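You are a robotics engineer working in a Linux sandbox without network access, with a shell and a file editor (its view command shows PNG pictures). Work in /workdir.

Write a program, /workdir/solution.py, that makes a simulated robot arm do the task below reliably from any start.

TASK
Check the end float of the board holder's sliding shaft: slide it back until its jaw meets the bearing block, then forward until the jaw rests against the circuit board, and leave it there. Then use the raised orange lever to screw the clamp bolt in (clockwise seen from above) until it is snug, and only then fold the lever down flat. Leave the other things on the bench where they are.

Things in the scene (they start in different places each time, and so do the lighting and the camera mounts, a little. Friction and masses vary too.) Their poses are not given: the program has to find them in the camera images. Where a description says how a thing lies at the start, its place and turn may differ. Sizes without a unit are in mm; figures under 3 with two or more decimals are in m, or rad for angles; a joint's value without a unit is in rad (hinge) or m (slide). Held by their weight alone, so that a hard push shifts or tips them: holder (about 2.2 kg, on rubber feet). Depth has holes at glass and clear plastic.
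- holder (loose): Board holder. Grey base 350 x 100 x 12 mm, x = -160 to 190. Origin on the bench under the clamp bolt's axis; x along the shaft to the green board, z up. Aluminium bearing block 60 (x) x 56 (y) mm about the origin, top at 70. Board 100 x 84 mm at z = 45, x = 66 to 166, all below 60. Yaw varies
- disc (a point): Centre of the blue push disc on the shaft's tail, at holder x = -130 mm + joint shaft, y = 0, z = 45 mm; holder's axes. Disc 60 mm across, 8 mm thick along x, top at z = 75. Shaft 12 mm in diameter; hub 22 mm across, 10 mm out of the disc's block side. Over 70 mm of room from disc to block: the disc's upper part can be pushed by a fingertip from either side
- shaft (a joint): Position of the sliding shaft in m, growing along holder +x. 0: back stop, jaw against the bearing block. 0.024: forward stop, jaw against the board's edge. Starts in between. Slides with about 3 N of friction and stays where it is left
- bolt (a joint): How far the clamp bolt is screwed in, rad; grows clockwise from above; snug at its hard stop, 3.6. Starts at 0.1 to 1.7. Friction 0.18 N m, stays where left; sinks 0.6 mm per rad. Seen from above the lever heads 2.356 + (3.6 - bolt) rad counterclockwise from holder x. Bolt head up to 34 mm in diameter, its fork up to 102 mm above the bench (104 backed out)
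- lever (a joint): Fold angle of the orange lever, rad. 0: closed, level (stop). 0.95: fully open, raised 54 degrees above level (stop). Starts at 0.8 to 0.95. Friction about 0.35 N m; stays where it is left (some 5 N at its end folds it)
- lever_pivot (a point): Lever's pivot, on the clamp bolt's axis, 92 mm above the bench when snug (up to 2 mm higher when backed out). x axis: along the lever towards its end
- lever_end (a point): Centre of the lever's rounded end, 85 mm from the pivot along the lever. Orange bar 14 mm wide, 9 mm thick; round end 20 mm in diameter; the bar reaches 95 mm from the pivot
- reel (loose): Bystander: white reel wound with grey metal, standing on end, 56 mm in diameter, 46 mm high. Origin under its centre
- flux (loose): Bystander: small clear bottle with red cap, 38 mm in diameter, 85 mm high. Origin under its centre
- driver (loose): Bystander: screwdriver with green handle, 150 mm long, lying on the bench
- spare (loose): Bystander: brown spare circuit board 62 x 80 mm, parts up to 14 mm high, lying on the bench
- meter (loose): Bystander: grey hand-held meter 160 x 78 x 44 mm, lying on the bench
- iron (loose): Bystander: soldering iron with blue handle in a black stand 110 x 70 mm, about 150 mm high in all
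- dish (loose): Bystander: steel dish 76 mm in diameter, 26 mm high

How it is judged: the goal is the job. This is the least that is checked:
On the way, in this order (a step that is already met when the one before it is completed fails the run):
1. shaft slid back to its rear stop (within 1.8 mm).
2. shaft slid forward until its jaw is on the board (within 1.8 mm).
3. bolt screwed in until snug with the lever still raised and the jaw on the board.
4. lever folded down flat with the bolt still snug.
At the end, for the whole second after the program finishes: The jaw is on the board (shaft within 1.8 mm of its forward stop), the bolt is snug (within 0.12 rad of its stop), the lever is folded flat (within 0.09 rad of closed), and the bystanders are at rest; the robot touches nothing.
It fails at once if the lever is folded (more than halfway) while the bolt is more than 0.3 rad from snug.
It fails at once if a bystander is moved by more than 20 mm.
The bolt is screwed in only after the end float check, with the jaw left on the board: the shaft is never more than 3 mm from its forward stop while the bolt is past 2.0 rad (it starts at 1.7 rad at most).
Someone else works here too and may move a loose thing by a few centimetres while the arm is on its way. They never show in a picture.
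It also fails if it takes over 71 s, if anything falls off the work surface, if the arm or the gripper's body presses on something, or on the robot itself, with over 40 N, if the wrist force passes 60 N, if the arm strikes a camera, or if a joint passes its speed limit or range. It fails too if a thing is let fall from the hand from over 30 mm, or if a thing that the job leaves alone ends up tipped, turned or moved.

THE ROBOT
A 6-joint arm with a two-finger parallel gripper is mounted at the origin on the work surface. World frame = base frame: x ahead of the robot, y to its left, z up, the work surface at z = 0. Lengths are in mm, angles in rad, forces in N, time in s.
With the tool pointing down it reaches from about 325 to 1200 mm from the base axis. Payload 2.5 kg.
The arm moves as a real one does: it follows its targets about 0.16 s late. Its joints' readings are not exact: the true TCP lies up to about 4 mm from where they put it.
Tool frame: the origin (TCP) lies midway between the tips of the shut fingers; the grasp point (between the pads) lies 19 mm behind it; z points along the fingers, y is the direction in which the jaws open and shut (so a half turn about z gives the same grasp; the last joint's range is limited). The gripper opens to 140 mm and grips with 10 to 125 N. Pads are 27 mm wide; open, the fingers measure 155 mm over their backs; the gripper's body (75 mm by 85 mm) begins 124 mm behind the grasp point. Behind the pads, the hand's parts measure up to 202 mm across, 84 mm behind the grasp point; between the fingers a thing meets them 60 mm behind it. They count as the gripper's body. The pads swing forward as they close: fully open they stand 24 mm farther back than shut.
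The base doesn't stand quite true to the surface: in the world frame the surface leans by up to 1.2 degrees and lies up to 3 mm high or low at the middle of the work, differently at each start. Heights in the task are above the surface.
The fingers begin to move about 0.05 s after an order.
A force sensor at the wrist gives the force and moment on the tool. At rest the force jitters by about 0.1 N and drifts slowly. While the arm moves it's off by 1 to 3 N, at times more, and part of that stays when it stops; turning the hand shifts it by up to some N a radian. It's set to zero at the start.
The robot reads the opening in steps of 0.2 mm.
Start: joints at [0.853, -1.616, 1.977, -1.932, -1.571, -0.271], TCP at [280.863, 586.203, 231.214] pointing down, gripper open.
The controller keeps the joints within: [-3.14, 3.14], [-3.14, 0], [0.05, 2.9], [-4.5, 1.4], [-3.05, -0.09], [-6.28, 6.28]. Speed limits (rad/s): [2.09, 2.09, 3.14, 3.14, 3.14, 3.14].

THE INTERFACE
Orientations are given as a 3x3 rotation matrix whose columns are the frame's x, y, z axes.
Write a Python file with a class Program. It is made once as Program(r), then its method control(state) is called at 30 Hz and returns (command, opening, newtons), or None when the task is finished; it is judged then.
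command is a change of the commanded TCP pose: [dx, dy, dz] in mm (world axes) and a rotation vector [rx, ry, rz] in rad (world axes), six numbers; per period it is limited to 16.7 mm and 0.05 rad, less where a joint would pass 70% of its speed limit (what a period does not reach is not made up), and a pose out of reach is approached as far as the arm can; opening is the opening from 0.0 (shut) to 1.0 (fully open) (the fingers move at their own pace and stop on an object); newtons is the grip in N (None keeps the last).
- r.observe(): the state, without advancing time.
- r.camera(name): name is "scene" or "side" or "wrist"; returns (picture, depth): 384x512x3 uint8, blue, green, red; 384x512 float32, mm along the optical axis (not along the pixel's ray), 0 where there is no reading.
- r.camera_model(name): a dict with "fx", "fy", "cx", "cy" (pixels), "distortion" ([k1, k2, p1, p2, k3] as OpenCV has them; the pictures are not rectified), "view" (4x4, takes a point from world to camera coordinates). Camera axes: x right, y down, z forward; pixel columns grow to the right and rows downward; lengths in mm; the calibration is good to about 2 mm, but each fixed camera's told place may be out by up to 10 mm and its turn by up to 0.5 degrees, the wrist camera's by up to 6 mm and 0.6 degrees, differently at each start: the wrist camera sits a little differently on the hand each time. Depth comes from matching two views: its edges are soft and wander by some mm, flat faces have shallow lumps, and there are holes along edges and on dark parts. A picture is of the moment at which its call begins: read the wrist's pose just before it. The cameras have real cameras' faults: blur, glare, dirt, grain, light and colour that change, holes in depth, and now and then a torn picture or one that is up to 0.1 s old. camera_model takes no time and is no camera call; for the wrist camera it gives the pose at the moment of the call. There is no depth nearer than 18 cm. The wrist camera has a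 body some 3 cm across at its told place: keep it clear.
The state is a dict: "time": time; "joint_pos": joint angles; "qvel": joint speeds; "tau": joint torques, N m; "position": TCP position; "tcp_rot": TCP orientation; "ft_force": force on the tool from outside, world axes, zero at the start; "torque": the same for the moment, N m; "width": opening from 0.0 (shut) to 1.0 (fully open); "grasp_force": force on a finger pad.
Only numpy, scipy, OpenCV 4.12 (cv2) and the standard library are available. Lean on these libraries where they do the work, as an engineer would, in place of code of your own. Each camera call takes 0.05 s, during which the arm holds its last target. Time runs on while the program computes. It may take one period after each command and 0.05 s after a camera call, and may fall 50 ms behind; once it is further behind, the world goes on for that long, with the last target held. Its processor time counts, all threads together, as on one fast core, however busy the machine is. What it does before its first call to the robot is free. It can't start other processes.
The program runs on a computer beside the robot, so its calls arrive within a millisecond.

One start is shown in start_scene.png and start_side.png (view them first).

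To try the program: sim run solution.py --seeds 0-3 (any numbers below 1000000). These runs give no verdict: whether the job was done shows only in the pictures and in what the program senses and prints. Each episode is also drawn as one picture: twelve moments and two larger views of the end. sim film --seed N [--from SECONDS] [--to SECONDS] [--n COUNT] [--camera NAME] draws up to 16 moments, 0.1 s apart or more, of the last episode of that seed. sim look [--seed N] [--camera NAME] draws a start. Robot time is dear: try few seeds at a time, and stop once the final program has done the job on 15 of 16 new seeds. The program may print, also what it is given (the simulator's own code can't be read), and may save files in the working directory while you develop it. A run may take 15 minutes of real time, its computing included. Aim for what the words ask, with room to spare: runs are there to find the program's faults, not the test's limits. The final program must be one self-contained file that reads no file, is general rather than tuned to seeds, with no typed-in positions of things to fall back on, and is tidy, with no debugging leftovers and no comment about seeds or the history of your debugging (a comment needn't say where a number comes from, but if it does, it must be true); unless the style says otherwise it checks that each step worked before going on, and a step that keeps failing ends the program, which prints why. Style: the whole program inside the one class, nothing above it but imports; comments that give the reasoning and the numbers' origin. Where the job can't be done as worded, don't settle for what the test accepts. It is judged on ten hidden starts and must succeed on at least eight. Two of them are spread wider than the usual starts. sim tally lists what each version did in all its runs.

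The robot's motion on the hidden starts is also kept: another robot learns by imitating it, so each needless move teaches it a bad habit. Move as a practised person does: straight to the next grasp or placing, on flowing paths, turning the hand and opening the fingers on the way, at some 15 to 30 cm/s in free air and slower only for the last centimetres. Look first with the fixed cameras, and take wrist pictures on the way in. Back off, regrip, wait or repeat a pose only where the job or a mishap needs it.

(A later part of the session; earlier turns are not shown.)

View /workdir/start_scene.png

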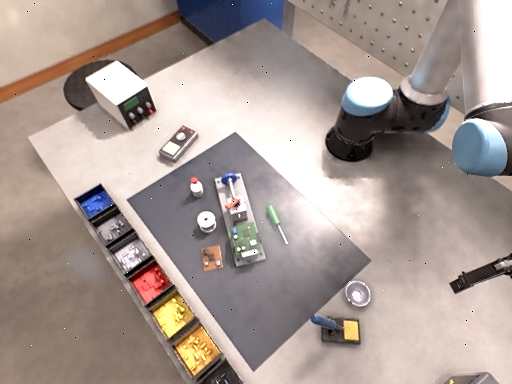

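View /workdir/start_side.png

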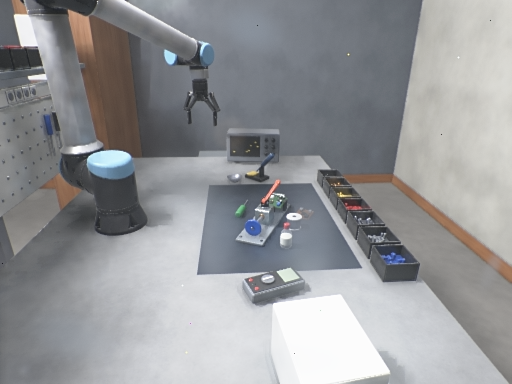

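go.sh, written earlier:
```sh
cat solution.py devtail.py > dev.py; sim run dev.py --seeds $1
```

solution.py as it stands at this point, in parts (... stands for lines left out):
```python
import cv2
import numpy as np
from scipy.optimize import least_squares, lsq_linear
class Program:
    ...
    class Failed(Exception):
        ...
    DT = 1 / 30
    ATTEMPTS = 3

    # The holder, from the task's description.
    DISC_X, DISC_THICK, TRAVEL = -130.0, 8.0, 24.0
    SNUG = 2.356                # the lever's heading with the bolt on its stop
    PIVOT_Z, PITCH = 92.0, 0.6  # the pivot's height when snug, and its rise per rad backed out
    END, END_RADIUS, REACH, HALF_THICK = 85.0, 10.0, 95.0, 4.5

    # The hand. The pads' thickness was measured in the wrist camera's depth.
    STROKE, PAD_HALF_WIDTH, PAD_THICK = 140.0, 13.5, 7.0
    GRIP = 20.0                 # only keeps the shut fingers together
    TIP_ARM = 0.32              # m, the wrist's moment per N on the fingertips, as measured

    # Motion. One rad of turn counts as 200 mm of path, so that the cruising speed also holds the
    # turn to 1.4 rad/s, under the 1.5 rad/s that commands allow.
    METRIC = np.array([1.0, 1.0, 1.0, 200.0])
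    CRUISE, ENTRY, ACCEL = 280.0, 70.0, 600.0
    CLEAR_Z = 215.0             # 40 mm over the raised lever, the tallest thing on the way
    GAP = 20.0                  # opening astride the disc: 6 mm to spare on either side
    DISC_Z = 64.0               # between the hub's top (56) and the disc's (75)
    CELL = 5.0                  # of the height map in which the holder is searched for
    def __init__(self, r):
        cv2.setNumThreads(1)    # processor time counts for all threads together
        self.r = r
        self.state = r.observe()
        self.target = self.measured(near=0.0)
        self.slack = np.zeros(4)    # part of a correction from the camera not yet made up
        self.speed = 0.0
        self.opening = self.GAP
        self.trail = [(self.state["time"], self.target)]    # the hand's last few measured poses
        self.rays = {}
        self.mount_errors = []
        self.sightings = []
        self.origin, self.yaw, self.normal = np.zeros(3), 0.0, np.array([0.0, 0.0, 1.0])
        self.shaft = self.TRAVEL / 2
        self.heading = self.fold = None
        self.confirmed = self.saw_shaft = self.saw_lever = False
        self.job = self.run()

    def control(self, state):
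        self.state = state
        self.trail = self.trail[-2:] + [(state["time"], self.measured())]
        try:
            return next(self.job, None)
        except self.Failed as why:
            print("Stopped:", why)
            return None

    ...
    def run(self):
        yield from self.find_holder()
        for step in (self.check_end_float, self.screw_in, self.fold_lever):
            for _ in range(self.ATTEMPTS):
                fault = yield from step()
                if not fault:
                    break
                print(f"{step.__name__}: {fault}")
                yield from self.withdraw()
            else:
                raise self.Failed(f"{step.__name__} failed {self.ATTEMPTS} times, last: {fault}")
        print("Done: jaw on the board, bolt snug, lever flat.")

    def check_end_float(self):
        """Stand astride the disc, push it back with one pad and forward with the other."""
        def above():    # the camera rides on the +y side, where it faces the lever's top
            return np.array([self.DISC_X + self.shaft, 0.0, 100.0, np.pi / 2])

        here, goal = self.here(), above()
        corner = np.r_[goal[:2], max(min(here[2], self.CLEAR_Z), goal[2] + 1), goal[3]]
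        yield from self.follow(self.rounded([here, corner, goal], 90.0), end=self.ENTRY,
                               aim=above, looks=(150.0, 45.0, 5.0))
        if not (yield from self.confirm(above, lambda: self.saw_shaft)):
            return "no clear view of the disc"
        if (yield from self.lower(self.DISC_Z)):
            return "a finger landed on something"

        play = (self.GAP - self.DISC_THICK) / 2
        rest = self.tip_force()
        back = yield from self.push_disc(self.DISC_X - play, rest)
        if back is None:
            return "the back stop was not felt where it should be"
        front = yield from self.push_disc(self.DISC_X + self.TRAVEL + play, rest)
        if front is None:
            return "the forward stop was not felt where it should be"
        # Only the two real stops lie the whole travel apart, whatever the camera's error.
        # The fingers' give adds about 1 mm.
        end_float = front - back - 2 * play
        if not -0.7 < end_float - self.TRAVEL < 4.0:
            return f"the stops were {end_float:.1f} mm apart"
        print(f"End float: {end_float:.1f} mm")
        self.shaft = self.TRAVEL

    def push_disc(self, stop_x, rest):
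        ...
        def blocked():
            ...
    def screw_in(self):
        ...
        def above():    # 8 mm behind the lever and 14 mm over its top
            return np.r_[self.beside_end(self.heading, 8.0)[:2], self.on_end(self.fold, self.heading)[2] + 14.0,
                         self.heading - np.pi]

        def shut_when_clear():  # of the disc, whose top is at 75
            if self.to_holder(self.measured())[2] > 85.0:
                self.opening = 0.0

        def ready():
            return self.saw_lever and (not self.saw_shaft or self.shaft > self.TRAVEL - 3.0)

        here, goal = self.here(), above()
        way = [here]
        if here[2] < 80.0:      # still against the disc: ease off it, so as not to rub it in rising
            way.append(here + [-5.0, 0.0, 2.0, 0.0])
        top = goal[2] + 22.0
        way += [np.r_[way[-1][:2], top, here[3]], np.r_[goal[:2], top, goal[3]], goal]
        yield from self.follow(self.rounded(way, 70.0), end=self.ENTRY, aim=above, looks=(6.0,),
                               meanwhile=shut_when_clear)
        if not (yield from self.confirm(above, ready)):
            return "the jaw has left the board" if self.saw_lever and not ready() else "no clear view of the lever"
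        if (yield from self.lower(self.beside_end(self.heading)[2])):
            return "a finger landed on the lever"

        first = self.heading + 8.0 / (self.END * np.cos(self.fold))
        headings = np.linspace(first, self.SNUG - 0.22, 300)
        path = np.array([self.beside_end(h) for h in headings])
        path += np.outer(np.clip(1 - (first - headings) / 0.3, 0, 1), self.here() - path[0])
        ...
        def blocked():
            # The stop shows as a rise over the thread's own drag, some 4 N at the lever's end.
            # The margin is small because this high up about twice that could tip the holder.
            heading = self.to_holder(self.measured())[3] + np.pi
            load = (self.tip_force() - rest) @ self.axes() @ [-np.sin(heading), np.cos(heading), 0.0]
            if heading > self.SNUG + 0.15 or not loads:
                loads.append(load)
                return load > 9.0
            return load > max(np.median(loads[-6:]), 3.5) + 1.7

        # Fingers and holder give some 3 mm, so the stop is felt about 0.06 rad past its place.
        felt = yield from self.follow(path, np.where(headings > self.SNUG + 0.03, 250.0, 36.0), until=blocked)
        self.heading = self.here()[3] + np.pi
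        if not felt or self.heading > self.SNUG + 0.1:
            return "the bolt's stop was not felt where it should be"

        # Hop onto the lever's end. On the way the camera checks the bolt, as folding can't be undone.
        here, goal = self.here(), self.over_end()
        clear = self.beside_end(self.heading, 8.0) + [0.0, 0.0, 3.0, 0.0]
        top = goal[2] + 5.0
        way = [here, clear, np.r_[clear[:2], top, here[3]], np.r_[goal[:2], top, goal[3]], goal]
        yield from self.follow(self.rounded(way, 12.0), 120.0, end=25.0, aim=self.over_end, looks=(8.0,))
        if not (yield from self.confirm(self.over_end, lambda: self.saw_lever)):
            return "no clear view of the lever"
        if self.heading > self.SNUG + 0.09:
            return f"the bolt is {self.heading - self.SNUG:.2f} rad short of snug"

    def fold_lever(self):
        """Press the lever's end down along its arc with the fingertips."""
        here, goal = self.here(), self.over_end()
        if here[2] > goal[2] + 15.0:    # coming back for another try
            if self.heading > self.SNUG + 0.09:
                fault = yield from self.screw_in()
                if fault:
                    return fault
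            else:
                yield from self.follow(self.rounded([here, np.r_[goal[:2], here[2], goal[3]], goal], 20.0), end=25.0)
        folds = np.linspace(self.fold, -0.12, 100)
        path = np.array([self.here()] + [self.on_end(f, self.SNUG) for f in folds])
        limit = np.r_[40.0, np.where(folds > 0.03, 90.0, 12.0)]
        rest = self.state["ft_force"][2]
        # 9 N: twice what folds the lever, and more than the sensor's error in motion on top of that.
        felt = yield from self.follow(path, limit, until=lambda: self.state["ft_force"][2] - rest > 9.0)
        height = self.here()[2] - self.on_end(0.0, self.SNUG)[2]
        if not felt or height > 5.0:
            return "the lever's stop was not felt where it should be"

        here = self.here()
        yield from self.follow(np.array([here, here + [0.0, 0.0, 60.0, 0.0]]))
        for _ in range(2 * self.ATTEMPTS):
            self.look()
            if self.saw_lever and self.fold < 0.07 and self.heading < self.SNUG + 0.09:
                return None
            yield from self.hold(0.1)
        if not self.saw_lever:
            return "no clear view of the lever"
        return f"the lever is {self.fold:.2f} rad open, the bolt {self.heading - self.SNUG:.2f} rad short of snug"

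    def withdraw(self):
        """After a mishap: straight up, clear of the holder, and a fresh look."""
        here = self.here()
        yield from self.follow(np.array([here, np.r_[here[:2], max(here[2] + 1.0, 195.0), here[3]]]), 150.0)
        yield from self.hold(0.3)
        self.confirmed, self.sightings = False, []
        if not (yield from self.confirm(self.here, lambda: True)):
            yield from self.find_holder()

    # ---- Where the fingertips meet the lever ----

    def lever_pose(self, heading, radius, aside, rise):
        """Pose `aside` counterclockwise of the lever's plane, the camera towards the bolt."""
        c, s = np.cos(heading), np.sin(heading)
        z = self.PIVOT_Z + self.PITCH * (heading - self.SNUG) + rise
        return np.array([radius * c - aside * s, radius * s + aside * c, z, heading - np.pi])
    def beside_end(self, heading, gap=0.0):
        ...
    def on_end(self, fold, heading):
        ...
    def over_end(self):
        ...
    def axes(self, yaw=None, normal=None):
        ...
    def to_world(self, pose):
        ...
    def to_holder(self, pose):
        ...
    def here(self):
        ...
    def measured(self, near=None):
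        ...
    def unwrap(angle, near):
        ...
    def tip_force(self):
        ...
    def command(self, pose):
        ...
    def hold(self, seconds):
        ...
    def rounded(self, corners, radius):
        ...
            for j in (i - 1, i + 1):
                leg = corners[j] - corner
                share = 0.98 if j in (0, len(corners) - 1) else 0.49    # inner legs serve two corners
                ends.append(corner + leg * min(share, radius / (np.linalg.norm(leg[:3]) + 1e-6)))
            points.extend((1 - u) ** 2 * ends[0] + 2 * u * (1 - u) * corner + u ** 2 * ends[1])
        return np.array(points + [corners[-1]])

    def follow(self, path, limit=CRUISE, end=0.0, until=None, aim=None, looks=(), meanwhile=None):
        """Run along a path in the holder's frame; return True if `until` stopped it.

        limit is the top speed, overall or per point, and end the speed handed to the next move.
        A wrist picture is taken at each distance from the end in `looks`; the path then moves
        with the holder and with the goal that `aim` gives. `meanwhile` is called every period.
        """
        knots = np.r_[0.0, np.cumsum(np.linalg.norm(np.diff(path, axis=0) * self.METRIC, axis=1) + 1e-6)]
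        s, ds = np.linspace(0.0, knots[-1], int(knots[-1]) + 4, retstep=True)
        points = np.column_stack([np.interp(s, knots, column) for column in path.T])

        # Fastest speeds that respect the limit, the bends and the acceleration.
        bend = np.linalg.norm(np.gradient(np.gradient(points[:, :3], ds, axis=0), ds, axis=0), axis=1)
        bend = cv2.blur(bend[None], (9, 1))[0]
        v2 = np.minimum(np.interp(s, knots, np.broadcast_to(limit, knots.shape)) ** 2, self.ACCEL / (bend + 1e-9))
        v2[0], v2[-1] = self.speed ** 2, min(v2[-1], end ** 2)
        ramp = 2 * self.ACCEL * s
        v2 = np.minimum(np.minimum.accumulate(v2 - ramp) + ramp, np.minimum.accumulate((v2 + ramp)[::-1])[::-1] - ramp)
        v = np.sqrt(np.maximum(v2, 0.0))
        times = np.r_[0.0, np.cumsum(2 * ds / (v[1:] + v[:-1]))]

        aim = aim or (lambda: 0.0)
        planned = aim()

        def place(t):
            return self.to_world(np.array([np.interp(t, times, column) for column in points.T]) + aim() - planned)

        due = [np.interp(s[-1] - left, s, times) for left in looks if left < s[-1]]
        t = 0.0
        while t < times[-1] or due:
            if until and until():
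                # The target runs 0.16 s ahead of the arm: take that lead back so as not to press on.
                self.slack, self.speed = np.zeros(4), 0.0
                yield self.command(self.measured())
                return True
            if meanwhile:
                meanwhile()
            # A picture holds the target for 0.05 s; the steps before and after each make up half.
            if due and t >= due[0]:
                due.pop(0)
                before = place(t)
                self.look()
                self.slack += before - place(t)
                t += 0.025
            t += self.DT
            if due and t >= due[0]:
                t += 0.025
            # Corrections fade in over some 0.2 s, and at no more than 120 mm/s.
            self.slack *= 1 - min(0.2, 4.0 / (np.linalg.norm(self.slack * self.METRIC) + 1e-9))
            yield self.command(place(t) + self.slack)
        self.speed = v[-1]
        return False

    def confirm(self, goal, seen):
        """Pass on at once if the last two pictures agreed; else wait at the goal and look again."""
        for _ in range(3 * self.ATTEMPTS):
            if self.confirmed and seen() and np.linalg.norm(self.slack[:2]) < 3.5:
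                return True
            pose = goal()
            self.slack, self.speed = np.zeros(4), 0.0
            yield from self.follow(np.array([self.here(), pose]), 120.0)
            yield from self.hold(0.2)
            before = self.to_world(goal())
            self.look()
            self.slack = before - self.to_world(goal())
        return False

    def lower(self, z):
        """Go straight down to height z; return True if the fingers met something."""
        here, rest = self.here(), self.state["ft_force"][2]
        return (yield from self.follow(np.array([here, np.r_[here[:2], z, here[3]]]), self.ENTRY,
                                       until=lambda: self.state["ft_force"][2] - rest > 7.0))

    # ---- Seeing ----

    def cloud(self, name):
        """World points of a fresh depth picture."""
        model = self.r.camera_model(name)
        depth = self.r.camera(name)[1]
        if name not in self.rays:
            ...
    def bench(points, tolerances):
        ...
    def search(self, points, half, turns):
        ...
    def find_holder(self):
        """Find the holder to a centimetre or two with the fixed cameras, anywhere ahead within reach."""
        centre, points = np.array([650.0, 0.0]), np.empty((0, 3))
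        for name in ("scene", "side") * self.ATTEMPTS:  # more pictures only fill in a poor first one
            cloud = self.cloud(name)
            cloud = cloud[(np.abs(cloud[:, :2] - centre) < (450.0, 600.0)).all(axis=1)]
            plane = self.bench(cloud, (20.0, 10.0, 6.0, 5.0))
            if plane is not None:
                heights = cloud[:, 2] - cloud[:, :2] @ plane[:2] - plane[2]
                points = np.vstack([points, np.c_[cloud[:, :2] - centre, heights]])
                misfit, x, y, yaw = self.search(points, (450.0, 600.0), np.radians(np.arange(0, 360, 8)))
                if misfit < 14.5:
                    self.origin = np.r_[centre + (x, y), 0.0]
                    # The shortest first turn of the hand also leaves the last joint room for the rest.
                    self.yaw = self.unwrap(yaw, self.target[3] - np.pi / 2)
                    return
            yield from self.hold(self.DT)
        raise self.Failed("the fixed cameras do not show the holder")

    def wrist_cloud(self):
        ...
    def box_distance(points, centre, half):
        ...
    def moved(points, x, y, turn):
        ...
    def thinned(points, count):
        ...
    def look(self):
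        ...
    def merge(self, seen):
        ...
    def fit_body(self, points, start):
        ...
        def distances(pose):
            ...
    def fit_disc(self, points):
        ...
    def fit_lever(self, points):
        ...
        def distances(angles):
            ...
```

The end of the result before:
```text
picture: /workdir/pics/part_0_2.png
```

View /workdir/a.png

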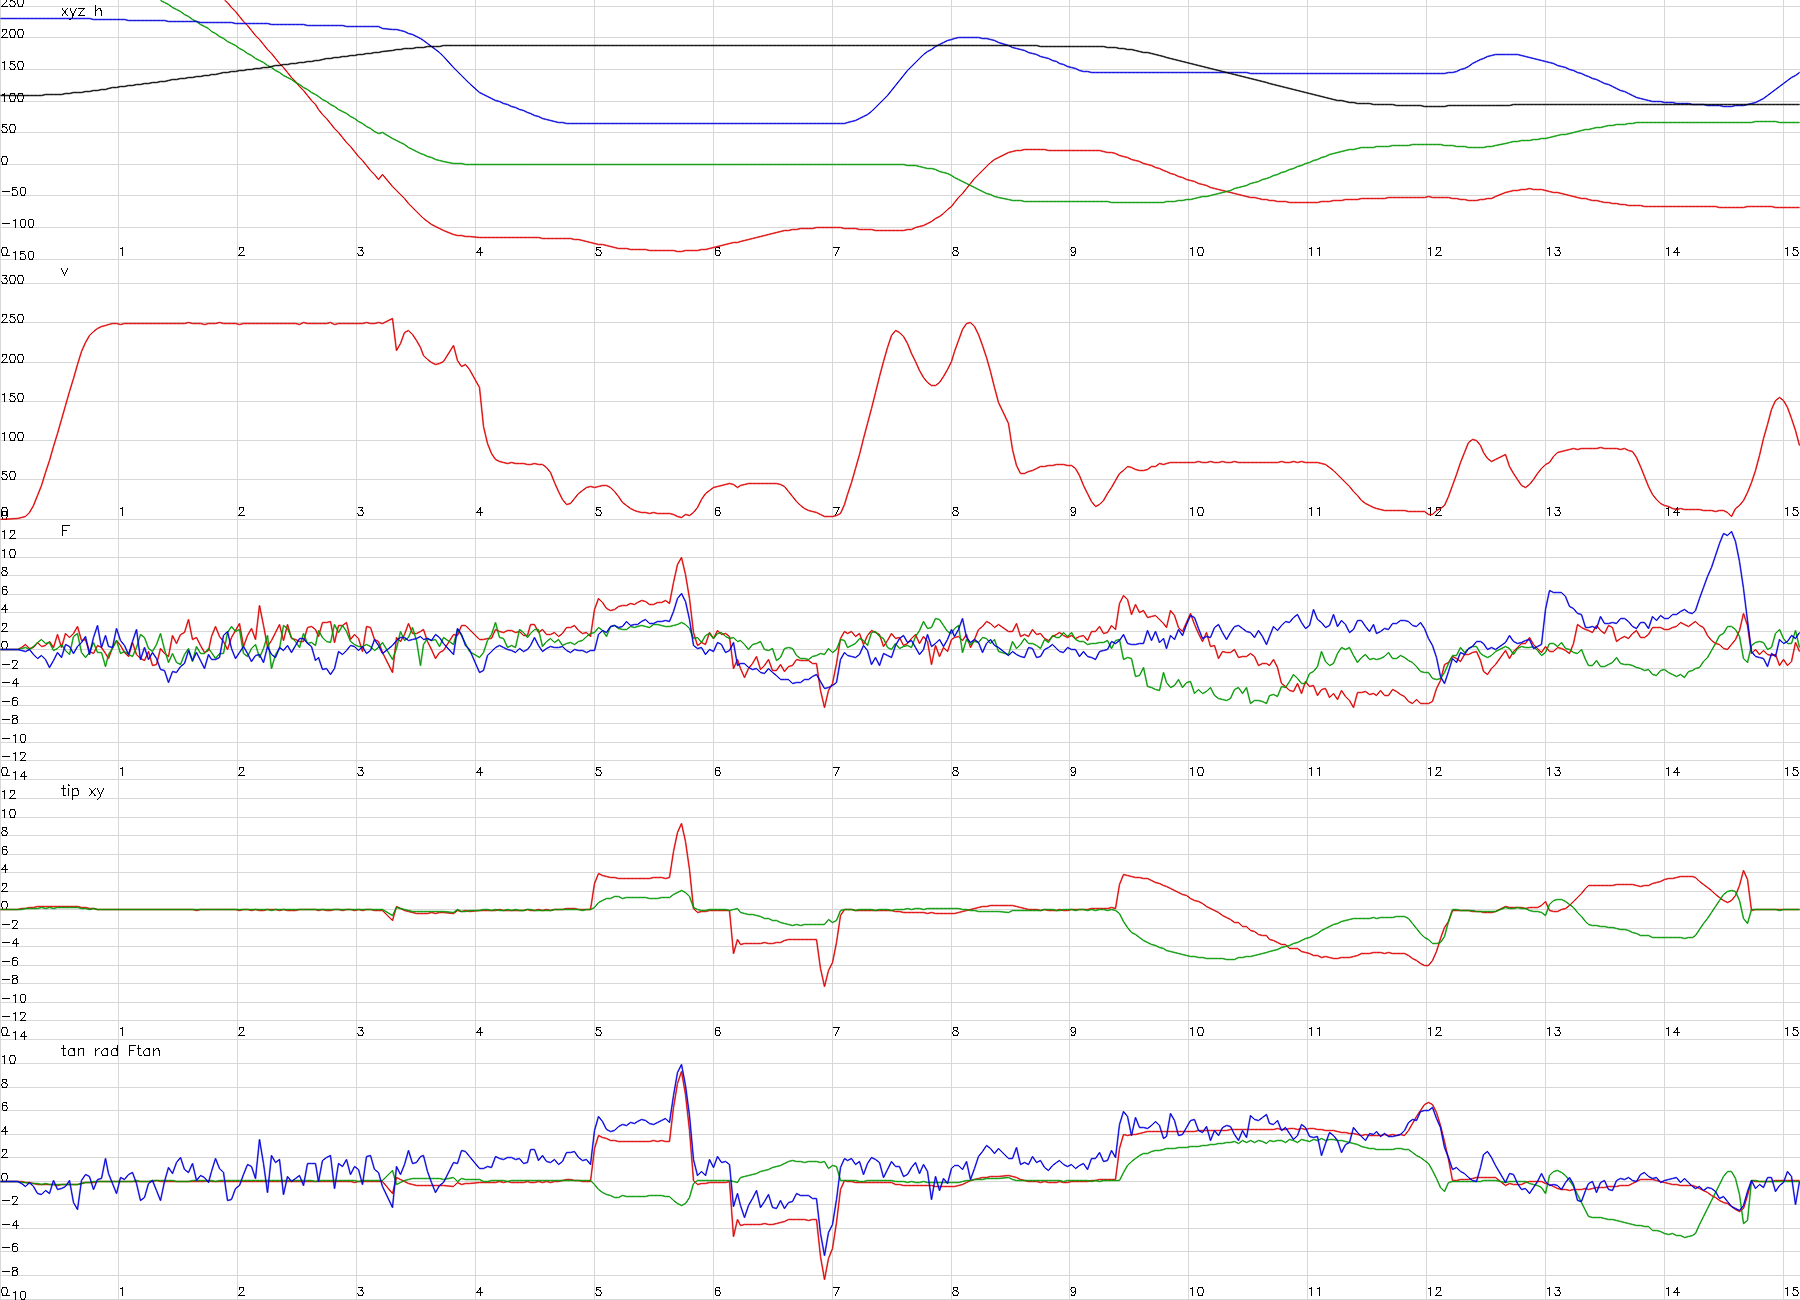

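```bash
cd /workdir; python3 - <<'E'
s=open('/workdir/solution.py').read()
def rep(a,b):
    global s
    assert s.count(a)==1,a
    s=s.replace(a,b)
rep("TIP_ARM = 0.32 ","TIP_ARM = 0.35 ")
rep("""        # 9 N: twice what folds the lever, and more than the sensor's error in motion on top of that.
        felt = yield from self.follow(path, limit, until=lambda: self.state["ft_force"][2] - rest > 9.0)
        height = self.here()[2] - self.on_end(0.0, self.SNUG)[2]
        if not felt or height > 5.0:
""","""        flat = self.on_end(0.0, self.SNUG)[2]

        def blocked():
            # 8.5 N is twice what moves the lever near flat. The steep lever takes more, and the
            # sensor errs more at speed, so the limit is higher on the way.
            near = self.to_holder(self.measured())[2] < flat + 5.0
            return self.state["ft_force"][2] - rest > (8.5 if near else 14.0)

        felt = yield from self.follow(path, limit, until=blocked)
        if not felt or self.here()[2] > flat + 5.0:
""")
open('/workdir/solution.py','w').write(s)
E
sed -i 's#/\.32@#/.35@#' plot.py; sh go.sh 10-15 | grep -v drawn
```

View /workdir/pics/part_0_2.png

```text
seed 10: ran (17.51 s, 0.06 s of it while the program computed)
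  peaks (forces smoothed over 0.04 s; joint_speed as a share of its limit): {'wrist_N': 10.99, 'joint_speed': 0.38}
  printed:
     look 3.08 [511.6 -45.2   4.4] yaw 1.209 conf 0 shaft 1 12.9 lever 0 0.000 0.000 1 [[-4.6 -5.3  1.5]]
     look 3.59 [511.2 -44.5   4.4] yaw 1.210 conf 1 shaft 1 11.9 lever 1 5.625 0.899 2 [[-4.4 -5.6  0.6]]
     look 3.81 [511.1 -44.7   4.1] yaw 1.211 conf 1 shaft 1 11.9 lever 1 5.631 0.899 3 [[-4.5 -5.7  2.2]]
     felt 5.46 [-136.8    0.1   64. ] 4.713 dz flat -32.5
     felt 6.76 [-99.9  -0.1  64.1] 4.712 dz flat -32.4
    End float: 24.9 mm
     look 8.49 [512.  -45.1   4.3] yaw 1.210 conf 1 shaft 1 24.3 lever 1 5.656 0.896 4 [[-4.3 -5.5  0.5]]
     felt 12.97 [-48.1  28.  147.7] 2.296 dz flat 51.2
     look 13.57 [511.6 -44.8   3.6] yaw 1.209 conf 1 shaft 1 26.1 lever 1 2.360 0.905 5 [[-4.2 -5.6  0.5]]
     felt 15.53 [-67.5  66.8  93.7] 2.356 dz flat -2.8
     look 16.16 [511.5 -44.4   4. ] yaw 1.209 conf 1 shaft 1 25.7 lever 1 2.356 -0.012 6 [[-4.5 -5.5  2.7]]
    Done: jaw on the board, bolt snug, lever flat.
    d/r131875.pkl
seed 11: ran (15.71 s, 0.06 s of it while the program computed)
  peaks (forces smoothed over 0.04 s; joint_speed as a share of its limit): {'wrist_N': 11.34, 'joint_speed': 0.4}
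  printed:
     look 2.84 [514.7  99.2  -1.1] yaw 1.515 conf 0 shaft 1 10.1 lever 0 0.000 0.000 1 [[-6.2  0.8 -1.4]]
     look 3.33 [514.2  98.7  -1.1] yaw 1.517 conf 1 shaft 1 9.0 lever 1 4.372 0.800 2 [[-5.9  1.  -0.9]]
     look 3.58 [514.1  98.5  -0.9] yaw 1.517 conf 1 shaft 1 8.9 lever 1 4.360 0.804 3 [[-5.9  0.9 -1.2]]
     felt 5.26 [-137.6    0.    64. ] 4.713 dz flat -32.5
     felt 6.49 [-100.7   -0.    64. ] 4.712 dz flat -32.5
    End float: 24.9 mm
     look 7.92 [514.4  98.   -1.3] yaw 1.516 conf 1 shaft 1 24.7 lever 1 4.375 0.803 4 [[-5.9  1.  -1.3]]
     felt 11.34 [-52.1  32.6 142.6] 2.291 dz flat 46.1
     look 11.94 [513.5  97.3  -1.1] yaw 1.516 conf 1 shaft 1 25.1 lever 1 2.346 0.806 5 [[-6.2  0.7 -1. ]]
     felt 13.72 [-67.5  66.7  93.8] 2.356 dz flat -2.7
     look 14.36 [514.   95.   -1.8] yaw 1.511 conf 1 shaft 1 26.7 lever 1 2.344 -0.014 6 [[-6.1  0.6 -0. ]]
    Done: jaw on the board, bolt snug, lever flat.
    d/r131756.pkl
seed 12: ran (16.94 s, 0.06 s of it while the program computed)
  peaks (forces smoothed over 0.04 s; joint_speed as a share of its limit): {'wrist_N': 10.37, 'joint_speed': 0.4}
  printed:
     look 3.01 [486.2  -1.3   1.3] yaw 1.392 conf 0 shaft 1 10.9 lever 1 5.455 0.898 1 [[ 0.  -2.2 -6.1]]
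     look 3.52 [486.   -0.9   1.9] yaw 1.392 conf 1 shaft 1 9.7 lever 1 5.483 0.898 2 [[-0.2 -1.9 -3.5]]
     look 3.74 [485.8  -1.3   1.9] yaw 1.392 conf 1 shaft 1 10.1 lever 1 5.506 0.895 3 [[-0.2 -1.9 -6.6]]
     felt 5.33 [-136.7    0.    64. ] 4.712 dz flat -32.5
     felt 6.62 [-99.9  -0.1  64.1] 4.712 dz flat -32.4
    End float: 24.8 mm
     look 8.32 [486.1  -1.5   1.5] yaw 1.391 conf 1 shaft 1 24.0 lever 1 5.491 0.900 4 [[ 0.3 -2.4 -6.6]]
     felt 12.64 [-48.1  27.6 147.7] 2.301 dz flat 51.2
     look 13.24 [485.7  -1.4   1. ] yaw 1.390 conf 1 shaft 1 25.4 lever 1 2.361 0.909 5 [[-0.4 -2.3 -2.1]]
     felt 14.96 [-67.3  66.6  96.5] 2.356 dz flat 0.0
     look 15.59 [485.5  -1.6   1. ] yaw 1.390 conf 1 shaft 1 26.0 lever 1 2.334 -0.005 6 [[-0.  -2.2 -5.4]]
    Done: jaw on the board, bolt snug, lever flat.
    d/r132033.pkl
seed 13: ran (16.32 s, 0.07 s of it while the program computed)
  peaks (forces smoothed over 0.04 s; joint_speed as a share of its limit): {'wrist_N': 12.05, 'joint_speed': 0.37}
  printed:
     look 3.12 [632.   55.9   1.2] yaw 1.561 conf 0 shaft 1 0.3 lever 0 0.000 0.000 1 [[-1.3  2.1 -4.9]]
     look 3.60 [628.3  52.4   2.8] yaw 1.537 conf 0 shaft 1 8.4 lever 1 4.346 0.886 2 [[-1.2  1.8 -3. ]]
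     look 3.85 [628.4  52.3   3.7] yaw 1.539 conf 1 shaft 1 8.1 lever 1 4.342 0.889 3 [[-1.3  1.9 -2.6]]
     felt 5.57 [-137.5   -0.    64. ] 4.713 dz flat -32.5
     felt 6.80 [-100.6   -0.1   64. ] 4.712 dz flat -32.5
    End float: 24.9 mm
     look 8.27 [628.5  52.4   4.3] yaw 1.539 conf 1 shaft 1 23.9 lever 1 4.349 0.888 4 [[-0.9  1.6 -1.1]]
     felt 11.65 [-48.6  28.3 147.2] 2.299 dz flat 50.7
     look 12.25 [629.7  51.9   4. ] yaw 1.536 conf 1 shaft 1 25.0 lever 1 2.375 0.888 5 [[-1.   2.  -1.8]]
     felt 14.33 [-67.7  66.9  91.7] 2.356 dz flat -4.8
     look 14.97 [629.9  50.6   4. ] yaw 1.536 conf 1 shaft 1 26.3 lever 1 2.346 -0.011 6 [[-1.   1.8 -5.1]]
    Done: jaw on the board, bolt snug, lever flat.
    d/r134821.pkl
seed 14: ran (17.0 s, 0.05 s of it while the program computed)
  peaks (forces smoothed over 0.04 s; joint_speed as a share of its limit): {'wrist_N': 10.61, 'joint_speed': 0.39}
  printed:
     look 3.33 [503.3 -86.4   2.5] yaw 1.474 conf 0 shaft 1 13.1 lever 0 0.000 0.000 1 [[-3.9 -0.3 -1.5]]
     look 3.82 [502.7 -86.5   2.4] yaw 1.474 conf 1 shaft 1 12.8 lever 1 4.998 0.911 2 [[-4.1 -0.3 -0.8]]
     look 4.07 [502.8 -86.3   2.4] yaw 1.475 conf 1 shaft 1 12.2 lever 1 4.993 0.912 3 [[-4.1 -0.4 -1.6]]
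     felt 5.75 [-137.     0.1   63.9] 4.713 dz flat -32.6
     felt 7.05 [-100.1   -0.1   64.1] 4.712 dz flat -32.4
    End float: 24.9 mm
     look 8.58 [503.2 -86.4   3. ] yaw 1.473 conf 1 shaft 1 24.5 lever 1 4.998 0.912 4 [[-4.1 -0.4 -0.2]]
     felt 12.50 [-47.4  27.4 148.3] 2.295 dz flat 51.8
     look 13.10 [502.6 -86.    2.8] yaw 1.471 conf 1 shaft 1 26.2 lever 1 2.346 0.927 5 [[-4.8 -0.1 -1.7]]
     felt 15.02 [-67.7  66.8  94.3] 2.356 dz flat -2.2
     look 15.65 [502.5 -85.9   3.2] yaw 1.471 conf 1 shaft 1 26.3 lever 1 2.337 -0.003 6 [[-4.1 -0.2 -0.9]]
    Done: jaw on the board, bolt snug, lever flat.
    d/r130952.pkl
seed 15: ran (17.57 s, 0.05 s of it while the program computed)
  peaks (forces smoothed over 0.04 s; joint_speed as a share of its limit): {'wrist_N': 10.03, 'joint_speed': 0.38}
  printed:
     look 3.07 [572.5  27.8   1.2] yaw 1.480 conf 0 shaft 1 11.6 lever 1 5.566 0.913 1 [[-1.2 -6.7 -4.4]]
     look 3.58 [572.1  28.3   1.2] yaw 1.479 conf 1 shaft 1 11.9 lever 1 5.637 0.906 2 [[-1.3 -7.1 -5.7]]
     look 3.80 [571.9  27.9   0.7] yaw 1.480 conf 1 shaft 1 11.8 lever 1 5.639 0.905 3 [[-1.2 -7.1 -5.1]]
     felt 5.48 [-137.1    0.    64. ] 4.713 dz flat -32.5
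     felt 6.75 [-100.3   -0.1   64.1] 4.712 dz flat -32.4
    End float: 24.8 mm
     look 8.52 [572.1  28.3   1.1] yaw 1.475 conf 1 shaft 1 23.9 lever 1 5.632 0.911 4 [[-1.3 -7.2 -4.2]]
     felt 13.00 [-47.5  27.4 148.7] 2.288 dz flat 52.2
     look 13.60 [569.9  27.5   0.5] yaw 1.477 conf 1 shaft 1 25.0 lever 1 2.363 0.906 4 [[-1.3 -7.2 -4.2]]
     felt 15.58 [-67.6  66.8  93.3] 2.356 dz flat -3.2
     look 16.22 [569.3  27.1   0.8] yaw 1.479 conf 1 shaft 1 25.6 lever 1 2.349 -0.010 5 [[-1.3 -6.9 -5.2]]
    Done: jaw on the board, bolt snug, lever flat.
    d/r129184.pkl
6 run
```

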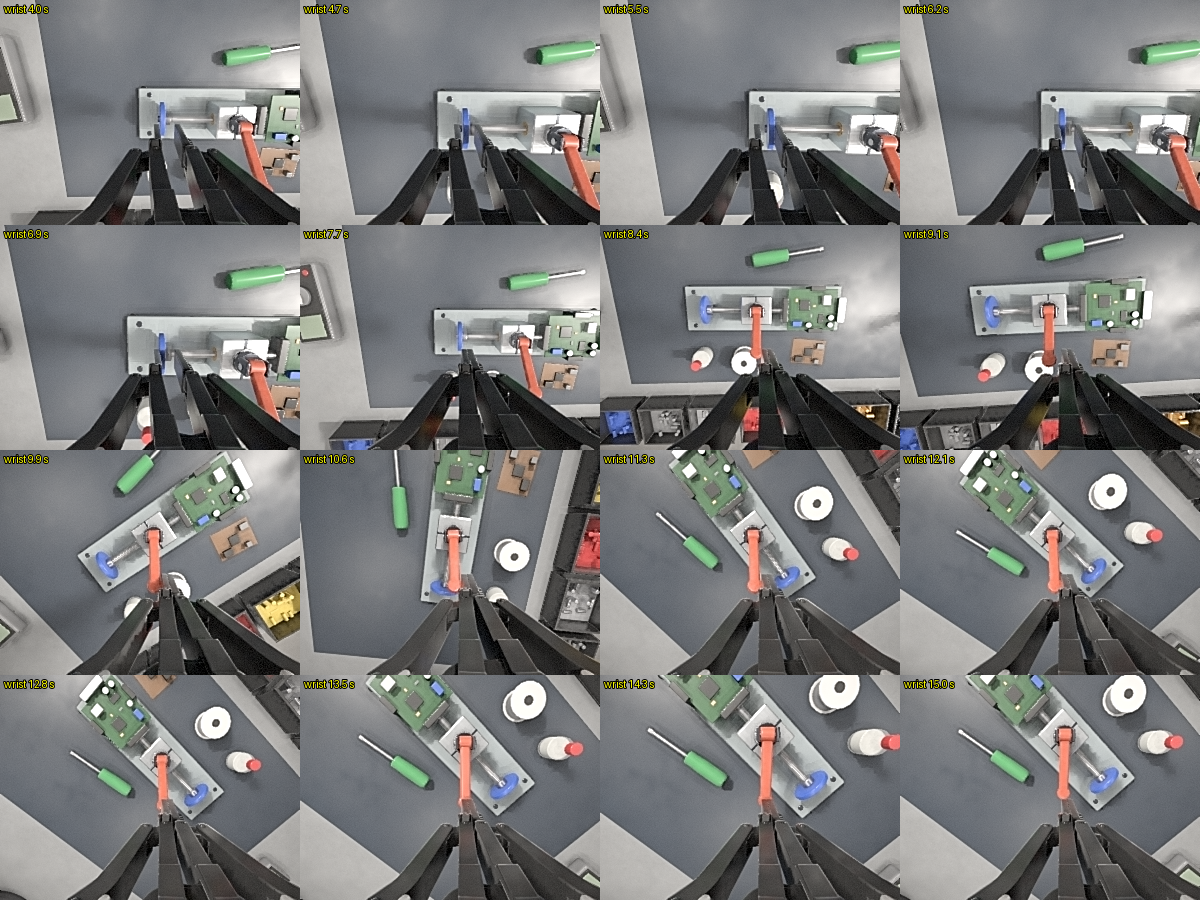

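```bash
cd /workdir; cat > off2.py <<'E'
import pickle,glob,numpy as np
from solution import Program
np.set_printoptions(precision=2,suppress=True,linewidth=200)
class R:
    def __init__(s,o): s.o=o; s.k=0
    def observe(s): return s.o[s.k][4]
    def camera_model(s,n): return s.o[s.k][3]
    def camera(s,n): return s.o[s.k][1:3]
class P(Program):
    def search(s,*a): s.b=super().search(*a); return s.b
rng=np.random.default_rng(0)
for f in sorted(glob.glob('d/r*')):
    r=R(pickle.load(open(f,'rb'))['pics']); p=P(r); list(p.find_holder()); o,y,m=p.origin.copy(),p.yaw,p.b[0]
    def lk(k,o,y):
        r.k=k; p.state=r.observe(); p.trail=[(0,p.measured())]; p.sightings=[]; p.origin=o.copy(); p.yaw=y; p.look(); return p.origin.copy(),p.yaw
    res=[]
    for k in (1,2,3):
        o2,y2=lk(k,o,y); bad=0
        for i in range(12):
            a=rng.uniform(0,6.3); o3,y3=lk(k,o+65*np.array([np.cos(a),np.sin(a),0]),y+rng.uniform(-.33,.33)); bad+=np.linalg.norm(o3-o2)>2 or abs(y3-y2)>.015
        res.append(int(bad))
    print(f,'misfit %.1f'%m,'coarse err',(o-o2)[:2],'%.2f'%(y-y2),'lost of 12:',res)
# side camera alone, and with the scene's
for f in sorted(glob.glob('d/g*')):
    g=pickle.load(open(f,'rb')); o=[(n,*g[n],g['st']) for n in ('scene','side')]; r=R(o); p=P(r); C=[]
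    for k,n in enumerate(('scene','side')):
        r.k=k; c=p.cloud(n); c=c[(abs(c[:,:2]-[650,0])<(450,600)).all(1)]; pl=p.bench(c,(20,10,6,5)); C.append(np.c_[c[:,:2]-[650,0],c[:,2]-c[:,:2]@pl[:2]-pl[2]])
    print(*[np.array(p.search(c,(450.,600.),np.radians(np.arange(0,360,8)))) for c in (C[0],C[1],np.vstack(C))])
E
OMP_NUM_THREADS=1 python3 off2.py
cat > inj.py <<'E'

Dev=Program
class Program(Dev):
    n=0
    def find_holder(s):
        yield from super().find_holder()
        s.origin=s.origin+[35,-30,0]; s.yaw+=.2
    def lower(s,z):
        s.n+=1
        if s.n in INJ:
            before=s.to_world(s.here()); h=s.here(); s.origin=s.origin+s.axes()@INJ[s.n](s); s.slack=s.slack+before-s.to_world(h); print(' INJECT',s.n)
            yield from s.follow(np.array([s.here(),s.here()+[0,0,-.5,0]])); 
            for _ in range(15):
                s.slack*=.7; yield s.command(s.to_world(h)+s.slack)
        return (yield from super().lower(z))
E
(cat solution.py devtail.py inj.py; echo "INJ={1:lambda s:np.array([13.,0,0]),3:lambda s:24*np.array([np.sin(s.heading),-np.cos(s.heading),0])}") > dev.py; sim run dev.py --seeds 20
(cat solution.py devtail.py inj.py; echo "INJ={1:lambda s:np.array([30.,5,0]),3:lambda s:np.array([-20.,25,0])}") > dev.py; sim run dev.py --seeds 21
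```

```text
d/r129184.pkl misfit 11.5 coarse err [-6.9   2.53] 0.05 lost of 12: [0, 0, 0]
d/r130149.pkl misfit 11.2 coarse err [-0.23 -1.93] -0.07 lost of 12: [0, 0, 0]
d/r130952.pkl misfit 11.4 coarse err [-2.83 11.3 ] 0.06 lost of 12: [0, 0, 0]
d/r131104.pkl misfit 11.2 coarse err [-2.82  2.15] -0.05 lost of 12: [0, 0, 0]
d/r131756.pkl misfit 10.3 coarse err [-9.06 -8.34] 0.02 lost of 12: [3, 0, 0]
d/r131875.pkl misfit 11.7 coarse err [ 4.14 10.51] 0.04 lost of 12: [0, 0, 0]
d/r132033.pkl misfit 9.9 coarse err [-0.65  1.63] 0.01 lost of 12: [1, 0, 0]
d/r132370.pkl misfit 10.0 coarse err [-6.52 11.1 ] -0.00 lost of 12: [1, 0, 0]
d/r133572.pkl misfit 11.6 coarse err [-12.02   1.17] -0.06 lost of 12: [7, 0, 0]
d/r134821.pkl misfit 11.2 coarse err [-3.46 -2.07] -0.00 lost of 12: [1, 0, 0]
[ 10.04 -30.     5.     1.54] [ 12.95 -15.    -5.     1.54] [ 11.19 -25.     5.     1.54]
[ 11.65 -80.   -70.     1.12] [ 12.45 -70.   -70.     1.12] [ 11.76 -75.   -65.     1.12]
[ 11.09 -60.   165.     2.09] [ 16.38 -60.   170.     2.09] [ 10.99 -60.   165.     2.09]
[ 11.08 -60.     5.     1.82] [ 13.38 -50.    10.     1.82] [ 10.62 -60.     5.     1.82]
[  10.95 -150.    165.      1.54] [  14.15  -65.   -490.      2.93] [  10.64 -150.    165.      1.54]
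[ 10.62 -85.   130.     1.26] [ 13.84 -90.   135.     1.26] [ 10.66 -85.   135.     1.26]
[ 11.61 -70.    -5.     0.84] [ 14.27 -70.   -10.     0.98] [ 11.45 -70.   -10.     0.98]
[  11.03 -140.     80.      1.26] [  13.85 -140.     85.      1.26] [  11.09 -140.     85.      1.26]
seed 20: stopped at 5.54 s: the force at the wrist passed 60 N (5.54 s, 0.06 s of it while the program computed)
  peaks (forces smoothed over 0.04 s; joint_speed as a share of its limit): {'wrist_N': 61.39, 'joint_speed': 0.38}
  printed:
     look 3.61 [541.6 -65.2   2.1] yaw 1.728 conf 0 shaft 1 11.0 lever 1 5.716 0.811 1 [[-1.6 -1.4 -4.9]]
     look 4.09 [541.  -65.    1.9] yaw 1.729 conf 1 shaft 1 10.4 lever 1 5.752 0.811 2 [[-1.8 -1.2 -5.2]]
     look 4.31 [540.7 -64.8   1.8] yaw 1.728 conf 1 shaft 1 10.6 lever 1 5.758 0.808 3 [[-1.7 -1.6 -5.6]]
     INJECT 1
     felt 5.53 [-119.5   -0.1   77.2] 4.712 dz flat -19.3
    check_end_float: a finger landed on something
seed 20 drawn, picture: /workdir/pics/film_25_20.png
1 run
seed 21: ran (31.74 s, 0.11 s of it while the program computed)
  peaks (forces smoothed over 0.04 s; joint_speed as a share of its limit): {'wrist_N': 12.22, 'joint_speed': 0.39}
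  printed:
     look 3.37 [467.9 -60.6   7.2] yaw 1.458 conf 0 shaft 1 13.5 lever 1 4.305 0.863 1 [[ 0.3 -0.6 -0.1]]
     look 3.85 [466.2 -52.2   7.3] yaw 1.436 conf 1 shaft 1 12.4 lever 1 4.299 0.866 2 [[ 0.1 -0.8 -2.4]]
     look 4.10 [465.9 -52.5   6.8] yaw 1.437 conf 1 shaft 1 12.1 lever 1 4.297 0.858 3 [[ 0.3 -0.8 -1.5]]
     INJECT 1
     felt 6.92 [-140.4    0.    63.9] 4.713 dz flat -32.6
    check_end_float: the forward stop was not felt where it should be
     look 10.75 [466.5 -51.8   7. ] yaw 1.437 conf 0 shaft 1 -0.4 lever 1 4.288 0.858 4 [[ 0.2 -0.8  0.5]]
     look 11.03 [466.5 -51.6   7.5] yaw 1.440 conf 1 shaft 1 -0.9 lever 1 4.268 0.855 5 [[ 0.2 -0.9  0.1]]
     look 11.72 [466.  -52.1   7.9] yaw 1.438 conf 1 shaft 1 -1.0 lever 1 4.294 0.857 6 [[ 0.4 -0.9  0. ]]
     look 11.93 [465.8 -52.4   7.9] yaw 1.436 conf 1 shaft 1 -0.9 lever 1 4.295 0.858 7 [[ 0.2 -0.7 -0.1]]
     felt 13.48 [-138.1   -0.    63.9] 4.712 dz flat -32.6
     felt 14.65 [-101.2   -0.1   64. ] 4.712 dz flat -32.5
    End float: 24.9 mm
     look 16.12 [466.8 -53.5   7.2] yaw 1.433 conf 1 shaft 1 25.6 lever 1 4.329 0.870 8 [[ 0.3 -0.7 -2.4]]
     INJECT 3
    screw_in: the bolt's stop was not felt where it should be
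     look 22.00 [467.1 -55.1   7.3] yaw 1.436 conf 0 shaft 1 24.7 lever 1 4.162 0.729 9 [[ 0.4 -0.6 -2.5]]
     look 22.28 [467.5 -54.9   6.8] yaw 1.434 conf 1 shaft 1 25.0 lever 1 4.131 0.731 10 [[ 0.3 -0.7 -2.8]]
     look 24.20 [467.8 -53.4   5.8] yaw 1.436 conf 1 shaft 1 23.9 lever 1 4.109 0.734 11 [[ 0.5 -1.  -2.1]]
     felt 27.38 [-55.1  35.4 138.4] 2.297 dz flat 41.9
     look 27.98 [467.8 -54.6   5.7] yaw 1.434 conf 1 shaft 1 25.2 lever 1 2.361 0.742 12 [[ 0.4 -1.2 -1.8]]
     felt 29.70 [-67.7  66.9  93.7] 2.356 dz flat -2.8
     look 30.33 [467.6 -54.9   5.5] yaw 1.436 conf 1 shaft 1 25.3 lever 1 2.350 -0.002 13 [[ 0.5 -0.8 -0.2]]
    Done: jaw on the board, bolt snug, lever flat.
    d/r133172.pkl
seed 21 drawn, picture: /workdir/pics/film_26_21.png
1 run
```

```bash
cd /workdir; python3 - <<'E'
s=open('/workdir/solution.py').read()
def rep(a,b):
    global s
    assert s.count(a)==1,a
    s=s.replace(a,b)
rep("0.0, 100.0, np.pi / 2])","0.0, 90.0, np.pi / 2])")
rep("looks=(150.0, 45.0, 5.0)","looks=(150.0, 55.0, 4.0)")
rep("""        if (yield from self.lower(self.DISC_Z)):
""","""        # A pad landing on the disc's top (75) at the entry speed would pass the wrist's 60 N.
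        if (yield from self.lower(self.DISC_Z, creep=(73.0, 82.0))):
""")
a=s.index("    def lower("); b=s.index("    # ---- Seeing")
s=s[:a]+'''    def lower(self, z, creep=(0.0, 0.0)):
        """Go straight down to z, slowly between the heights `creep`; True if the fingers met something."""
        here, rest = self.here(), np.median(self.lifts)
        path = np.linspace(here, np.r_[here[:2], z, here[3]], 60)
        limit = np.where((path[:, 2] > creep[0]) & (path[:, 2] < creep[1]), 18.0, self.ENTRY)
        met = yield from self.follow(path, limit, until=lambda: self.lifts[-1] - rest > 6.0, recoil=10.0)
        return met

'''+s[b:]
rep("""        met = yield from self.follow(path, limit, until=lambda: self.lifts[-1] - rest > 6.0, recoil=10.0)
        return met
""","""        return (yield from self.follow(path, limit, until=lambda: self.lifts[-1] - rest > 6.0, recoil=10.0))
""")
rep("end=0.0, until=None, aim","end=0.0, until=None, recoil=0.0, aim")
rep("yield self.command(self.measured())","yield self.command(self.measured() + [0.0, 0.0, recoil, 0.0])")
rep("return True if `until` stopped it.\n","return True if `until` stopped it.\n")
rep("""        limit is the top speed, overall or per point, and end the speed handed to the next move.
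""","""        `limit` is the top speed, overall or per point, `end` the speed handed to the next move,
        and `recoil` how far to spring up when stopped.
""")
rep("""        self.rays = {}
""","""        self.lifts = [0.0]                                  # the last half second's upward forces
        self.rays = {}
""")
rep("""self.measured())]
        try:""","""self.measured())]
        self.lifts = self.lifts[-14:] + [state["ft_force"][2]]
        try:""")
rep("""        rest = self.state["ft_force"][2]
        flat = self.on_end(0.0, self.SNUG)[2]
""","""        rest, flat = np.median(self.lifts), self.on_end(0.0, self.SNUG)[2]
""")
rep("""self.state["ft_force"][2] - rest > (8.5""","self.lifts[-1] - rest > (8.5")
rep("""        yield from self.hold(0.3)
""","""        yield from self.hold(0.4)
        self.target = self.measured()   # in case the arm fell short of some command
""")
rep("""        for name in ("scene", "side") * self.ATTEMPTS:  # more pictures only fill in a poor first one
""","""        # Further pictures only fill in a poor first one.
        for tries, name in enumerate(("scene", "side") * self.ATTEMPTS):
""")
rep("""                if misfit < 14.5:
""","""                if misfit < 13.5 + 0.5 * tries:     # the holder gives 10 to 12 mm, end for end about 16
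""")
rep("""        print("Done:""","""        if self.jaw_left_board():
            raise self.Failed("the jaw has left the board")
        print("Done:""")
rep("""        def ready():
            return self.saw_lever and (not self.saw_shaft or self.shaft > self.TRAVEL - 3.0)

""","")
rep("""        if not (yield from self.confirm(above, ready)):
            return "the jaw has left the board" if self.saw_lever and not ready() else "no clear view of the lever"
""","""        if not (yield from self.confirm(above, lambda: not self.jaw_left_board())):
            return "the jaw has left the board" if self.jaw_left_board() else "no clear view of the holder"
""")
rep("""    # ---- Where the fingertips""","""    def jaw_left_board(self):
        return self.saw_shaft and self.shaft < self.TRAVEL - 3.0

    # ---- Where the fingertips""")
rep("""self.confirm(self.over_end, lambda: self.saw_lever)):
            return "no clear view of the lever\"""","""self.confirm(self.over_end)):
            return "no clear view of the holder\"""")
rep("self.confirm(self.here, lambda: True)","self.confirm(self.here)")
rep("def confirm(self, goal, seen):","def confirm(self, goal, seen=lambda: True):")
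rep("self.heading > self.SNUG + 0.1:","self.heading > self.SNUG + 0.05:")
s=s.replace("self.SNUG + 0.09","self.SNUG + self.LEEWAY")
rep("""    END, END_RADIUS,""","""    END, END_RADIUS,""")
rep("""    # The hand. The""","""    # The camera reads the lever to about 0.02 rad; this keeps both bolt (0.12) and fold (0.09) in bounds.
    LEEWAY = 0.07

    # The hand. The""")
rep("self.fold < 0.07","self.fold < self.LEEWAY")
open('/workdir/solution.py','w').write(s)
E
sed -i 's/def lower(s,z):/def lower(s,z,**k):/; s/super().lower(z)/super().lower(z,**k)/' inj.py
(cat solution.py devtail.py inj.py; echo "INJ={1:lambda s:np.array([13.,0,0]),3:lambda s:24*np.array([np.sin(s.heading),-np.cos(s.heading),0])}") > dev.py; sim run dev.py --seeds 20-21
```

```text
seed 20: ran (24.84 s, 0.11 s of it while the program computed)
  peaks (forces smoothed over 0.04 s; joint_speed as a share of its limit): {'wrist_N': 24.76, 'joint_speed': 0.38}
  printed:
     look 3.64 [543.7 -74.5   1.9] yaw 1.758 conf 0 shaft 1 10.3 lever 1 5.716 0.816 1 [[-1.9 -1.6 -4.3]]
     look 4.09 [540.9 -64.8   2.4] yaw 1.729 conf 1 shaft 1 9.9 lever 1 5.750 0.809 2 [[-1.8 -1.2 -5.2]]
     look 4.38 [540.5 -64.6   2. ] yaw 1.728 conf 1 shaft 1 10.4 lever 1 5.760 0.810 3 [[-1.7 -1.4 -3.7]]
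     INJECT 1
     felt 5.62 [-119.8   -0.3   87.6] 4.712 dz flat -8.9
    check_end_float: a finger landed on something
     look 7.22 [541.2 -65.1   2.3] yaw 1.730 conf 0 shaft 1 10.5 lever 1 5.719 0.811 4 [[-1.7 -0.7 -5.3]]
     look 7.51 [541.3 -65.    2.5] yaw 1.730 conf 1 shaft 1 10.5 lever 1 5.755 0.808 5 [[-1.8 -2.8 -4.6]]
     look 7.99 [541.  -64.8   2.5] yaw 1.730 conf 1 shaft 1 10.0 lever 1 5.730 0.811 6 [[-1.9 -1.3 -4.6]]
     look 8.28 [540.5 -64.7   2.6] yaw 1.730 conf 1 shaft 1 10.2 lever 1 5.759 0.804 7 [[-1.8 -1.4 -3.7]]
     felt 10.09 [-136.9    0.1   64. ] 4.712 dz flat -32.5
     felt 11.39 [-100.1   -0.1   64.2] 4.712 dz flat -32.3
    End float: 24.8 mm
     look 13.19 [540.9 -64.4   3.2] yaw 1.726 conf 1 shaft 1 24.1 lever 1 5.752 0.813 8 [[-1.9 -0.1 -2.5]]
     INJECT 3
     felt 14.31 [ 63.   -8.6 169.9] 5.752 dz flat 73.4
    screw_in: a finger landed on the lever
     look 15.38 [540.6 -64.2   2.7] yaw 1.731 conf 0 shaft 1 23.8 lever 1 5.736 0.749 9 [[-1.9 -1.4 -2.8]]
     look 15.66 [540.4 -64.2   2.9] yaw 1.732 conf 1 shaft 1 23.6 lever 1 5.724 0.748 10 [[-1.8 -1.4 -3.3]]
     look 16.18 [540.5 -63.9   2.6] yaw 1.727 conf 1 shaft 1 24.2 lever 1 5.746 0.751 10 [[-1.8 -1.4 -3.3]]
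     felt 20.59 [-55.1  33.8 139.5] 2.315 dz flat 43.0
     look 21.19 [539.4 -65.5   2.9] yaw 1.725 conf 1 shaft 1 24.6 lever 1 2.365 0.751 11 [[-2.  -1.4 -3.9]]
     felt 22.81 [-67.6  66.8  95. ] 2.356 dz flat -1.5
     look 23.44 [539.2 -66.7   2.8] yaw 1.724 conf 1 shaft 1 25.7 lever 1 2.330 -0.003 12 [[-2.1 -1.7 -1.6]]
    Done: jaw on the board, bolt snug, lever flat.
    d/r132171.pkl
seed 21: ran (23.56 s, 0.06 s of it while the program computed)
  peaks (forces smoothed over 0.04 s; joint_speed as a share of its limit): {'wrist_N': 20.35, 'joint_speed': 0.39}
  printed:
     look 3.41 [466.7 -52.2   5.7] yaw 1.437 conf 0 shaft 1 12.3 lever 1 4.289 0.865 1 [[ 0.5 -0.4 -2. ]]
     look 3.86 [466.1 -52.3   5.8] yaw 1.436 conf 1 shaft 1 11.9 lever 1 4.295 0.864 2 [[ 0.3 -0.8 -1.2]]
     look 4.14 [465.9 -52.4   5.3] yaw 1.436 conf 1 shaft 1 11.9 lever 1 4.293 0.858 3 [[ 0.3 -0.8 -1.8]]
     INJECT 1
     felt 5.46 [-118.2    0.1   86.3] 4.712 dz flat -10.2
    check_end_float: a finger landed on something
     look 7.09 [466.  -51.8   6.6] yaw 1.437 conf 0 shaft 1 12.2 lever 1 4.290 0.859 4 [[ 0.2 -0.7 -0.8]]
     look 7.38 [466.  -51.9   6.8] yaw 1.436 conf 1 shaft 1 12.4 lever 1 4.297 0.857 5 [[ 0.1 -0.6  0.8]]
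     look 7.86 [465.9 -52.1   7. ] yaw 1.437 conf 1 shaft 1 12.2 lever 1 4.303 0.859 6 [[ 0.4 -0.8 -0.3]]
     look 8.14 [465.9 -52.4   6.8] yaw 1.437 conf 1 shaft 1 12.2 lever 1 4.300 0.858 7 [[ 0.3 -0.5 -0.2]]
     felt 10.16 [-137.8    0.    64. ] 4.713 dz flat -32.5
     felt 11.36 [-100.9   -0.    64. ] 4.712 dz flat -32.5
    End float: 24.9 mm
     look 12.79 [466.5 -52.6   6.6] yaw 1.436 conf 1 shaft 1 24.4 lever 1 4.300 0.863 8 [[ 0.6 -0.5 -1.6]]
     INJECT 3
     felt 13.94 [  0.6 -61.1 169.7] 4.300 dz flat 73.2
    screw_in: a finger landed on the lever
     look 15.01 [467.6 -50.6   6.2] yaw 1.434 conf 0 shaft 1 22.6 lever 1 4.267 0.803 9 [[ 0.6 -0.7 -2.5]]
     look 15.29 [467.5 -51.5   6.3] yaw 1.437 conf 1 shaft 1 23.9 lever 1 4.285 0.809 10 [[ 0.7 -0.6 -0.9]]
     look 15.84 [467.4 -52.3   6.1] yaw 1.434 conf 1 shaft 1 24.5 lever 1 4.309 0.812 11 [[ 0.7 -0.8 -2.8]]
     felt 19.16 [-52.2  31.7 143.2] 2.302 dz flat 46.7
     look 19.76 [467.3 -53.9   6.1] yaw 1.437 conf 1 shaft 1 24.7 lever 1 2.359 0.816 12 [[ 0.4 -0.6 -2.7]]
     felt 21.57 [-67.7  67.   93.2] 2.356 dz flat -3.3
     look 22.21 [467.3 -54.7   6.3] yaw 1.438 conf 1 shaft 1 25.6 lever 1 2.333 -0.003 13 [[ 0.3 -0.7 -1. ]]
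    Done: jaw on the board, bolt snug, lever flat.
    d/r133172.pkl
seed 20 drawn, picture: /workdir/pics/film_28_20.png
seed 21 drawn, picture: /workdir/pics/film_28_21.png
2 run
```

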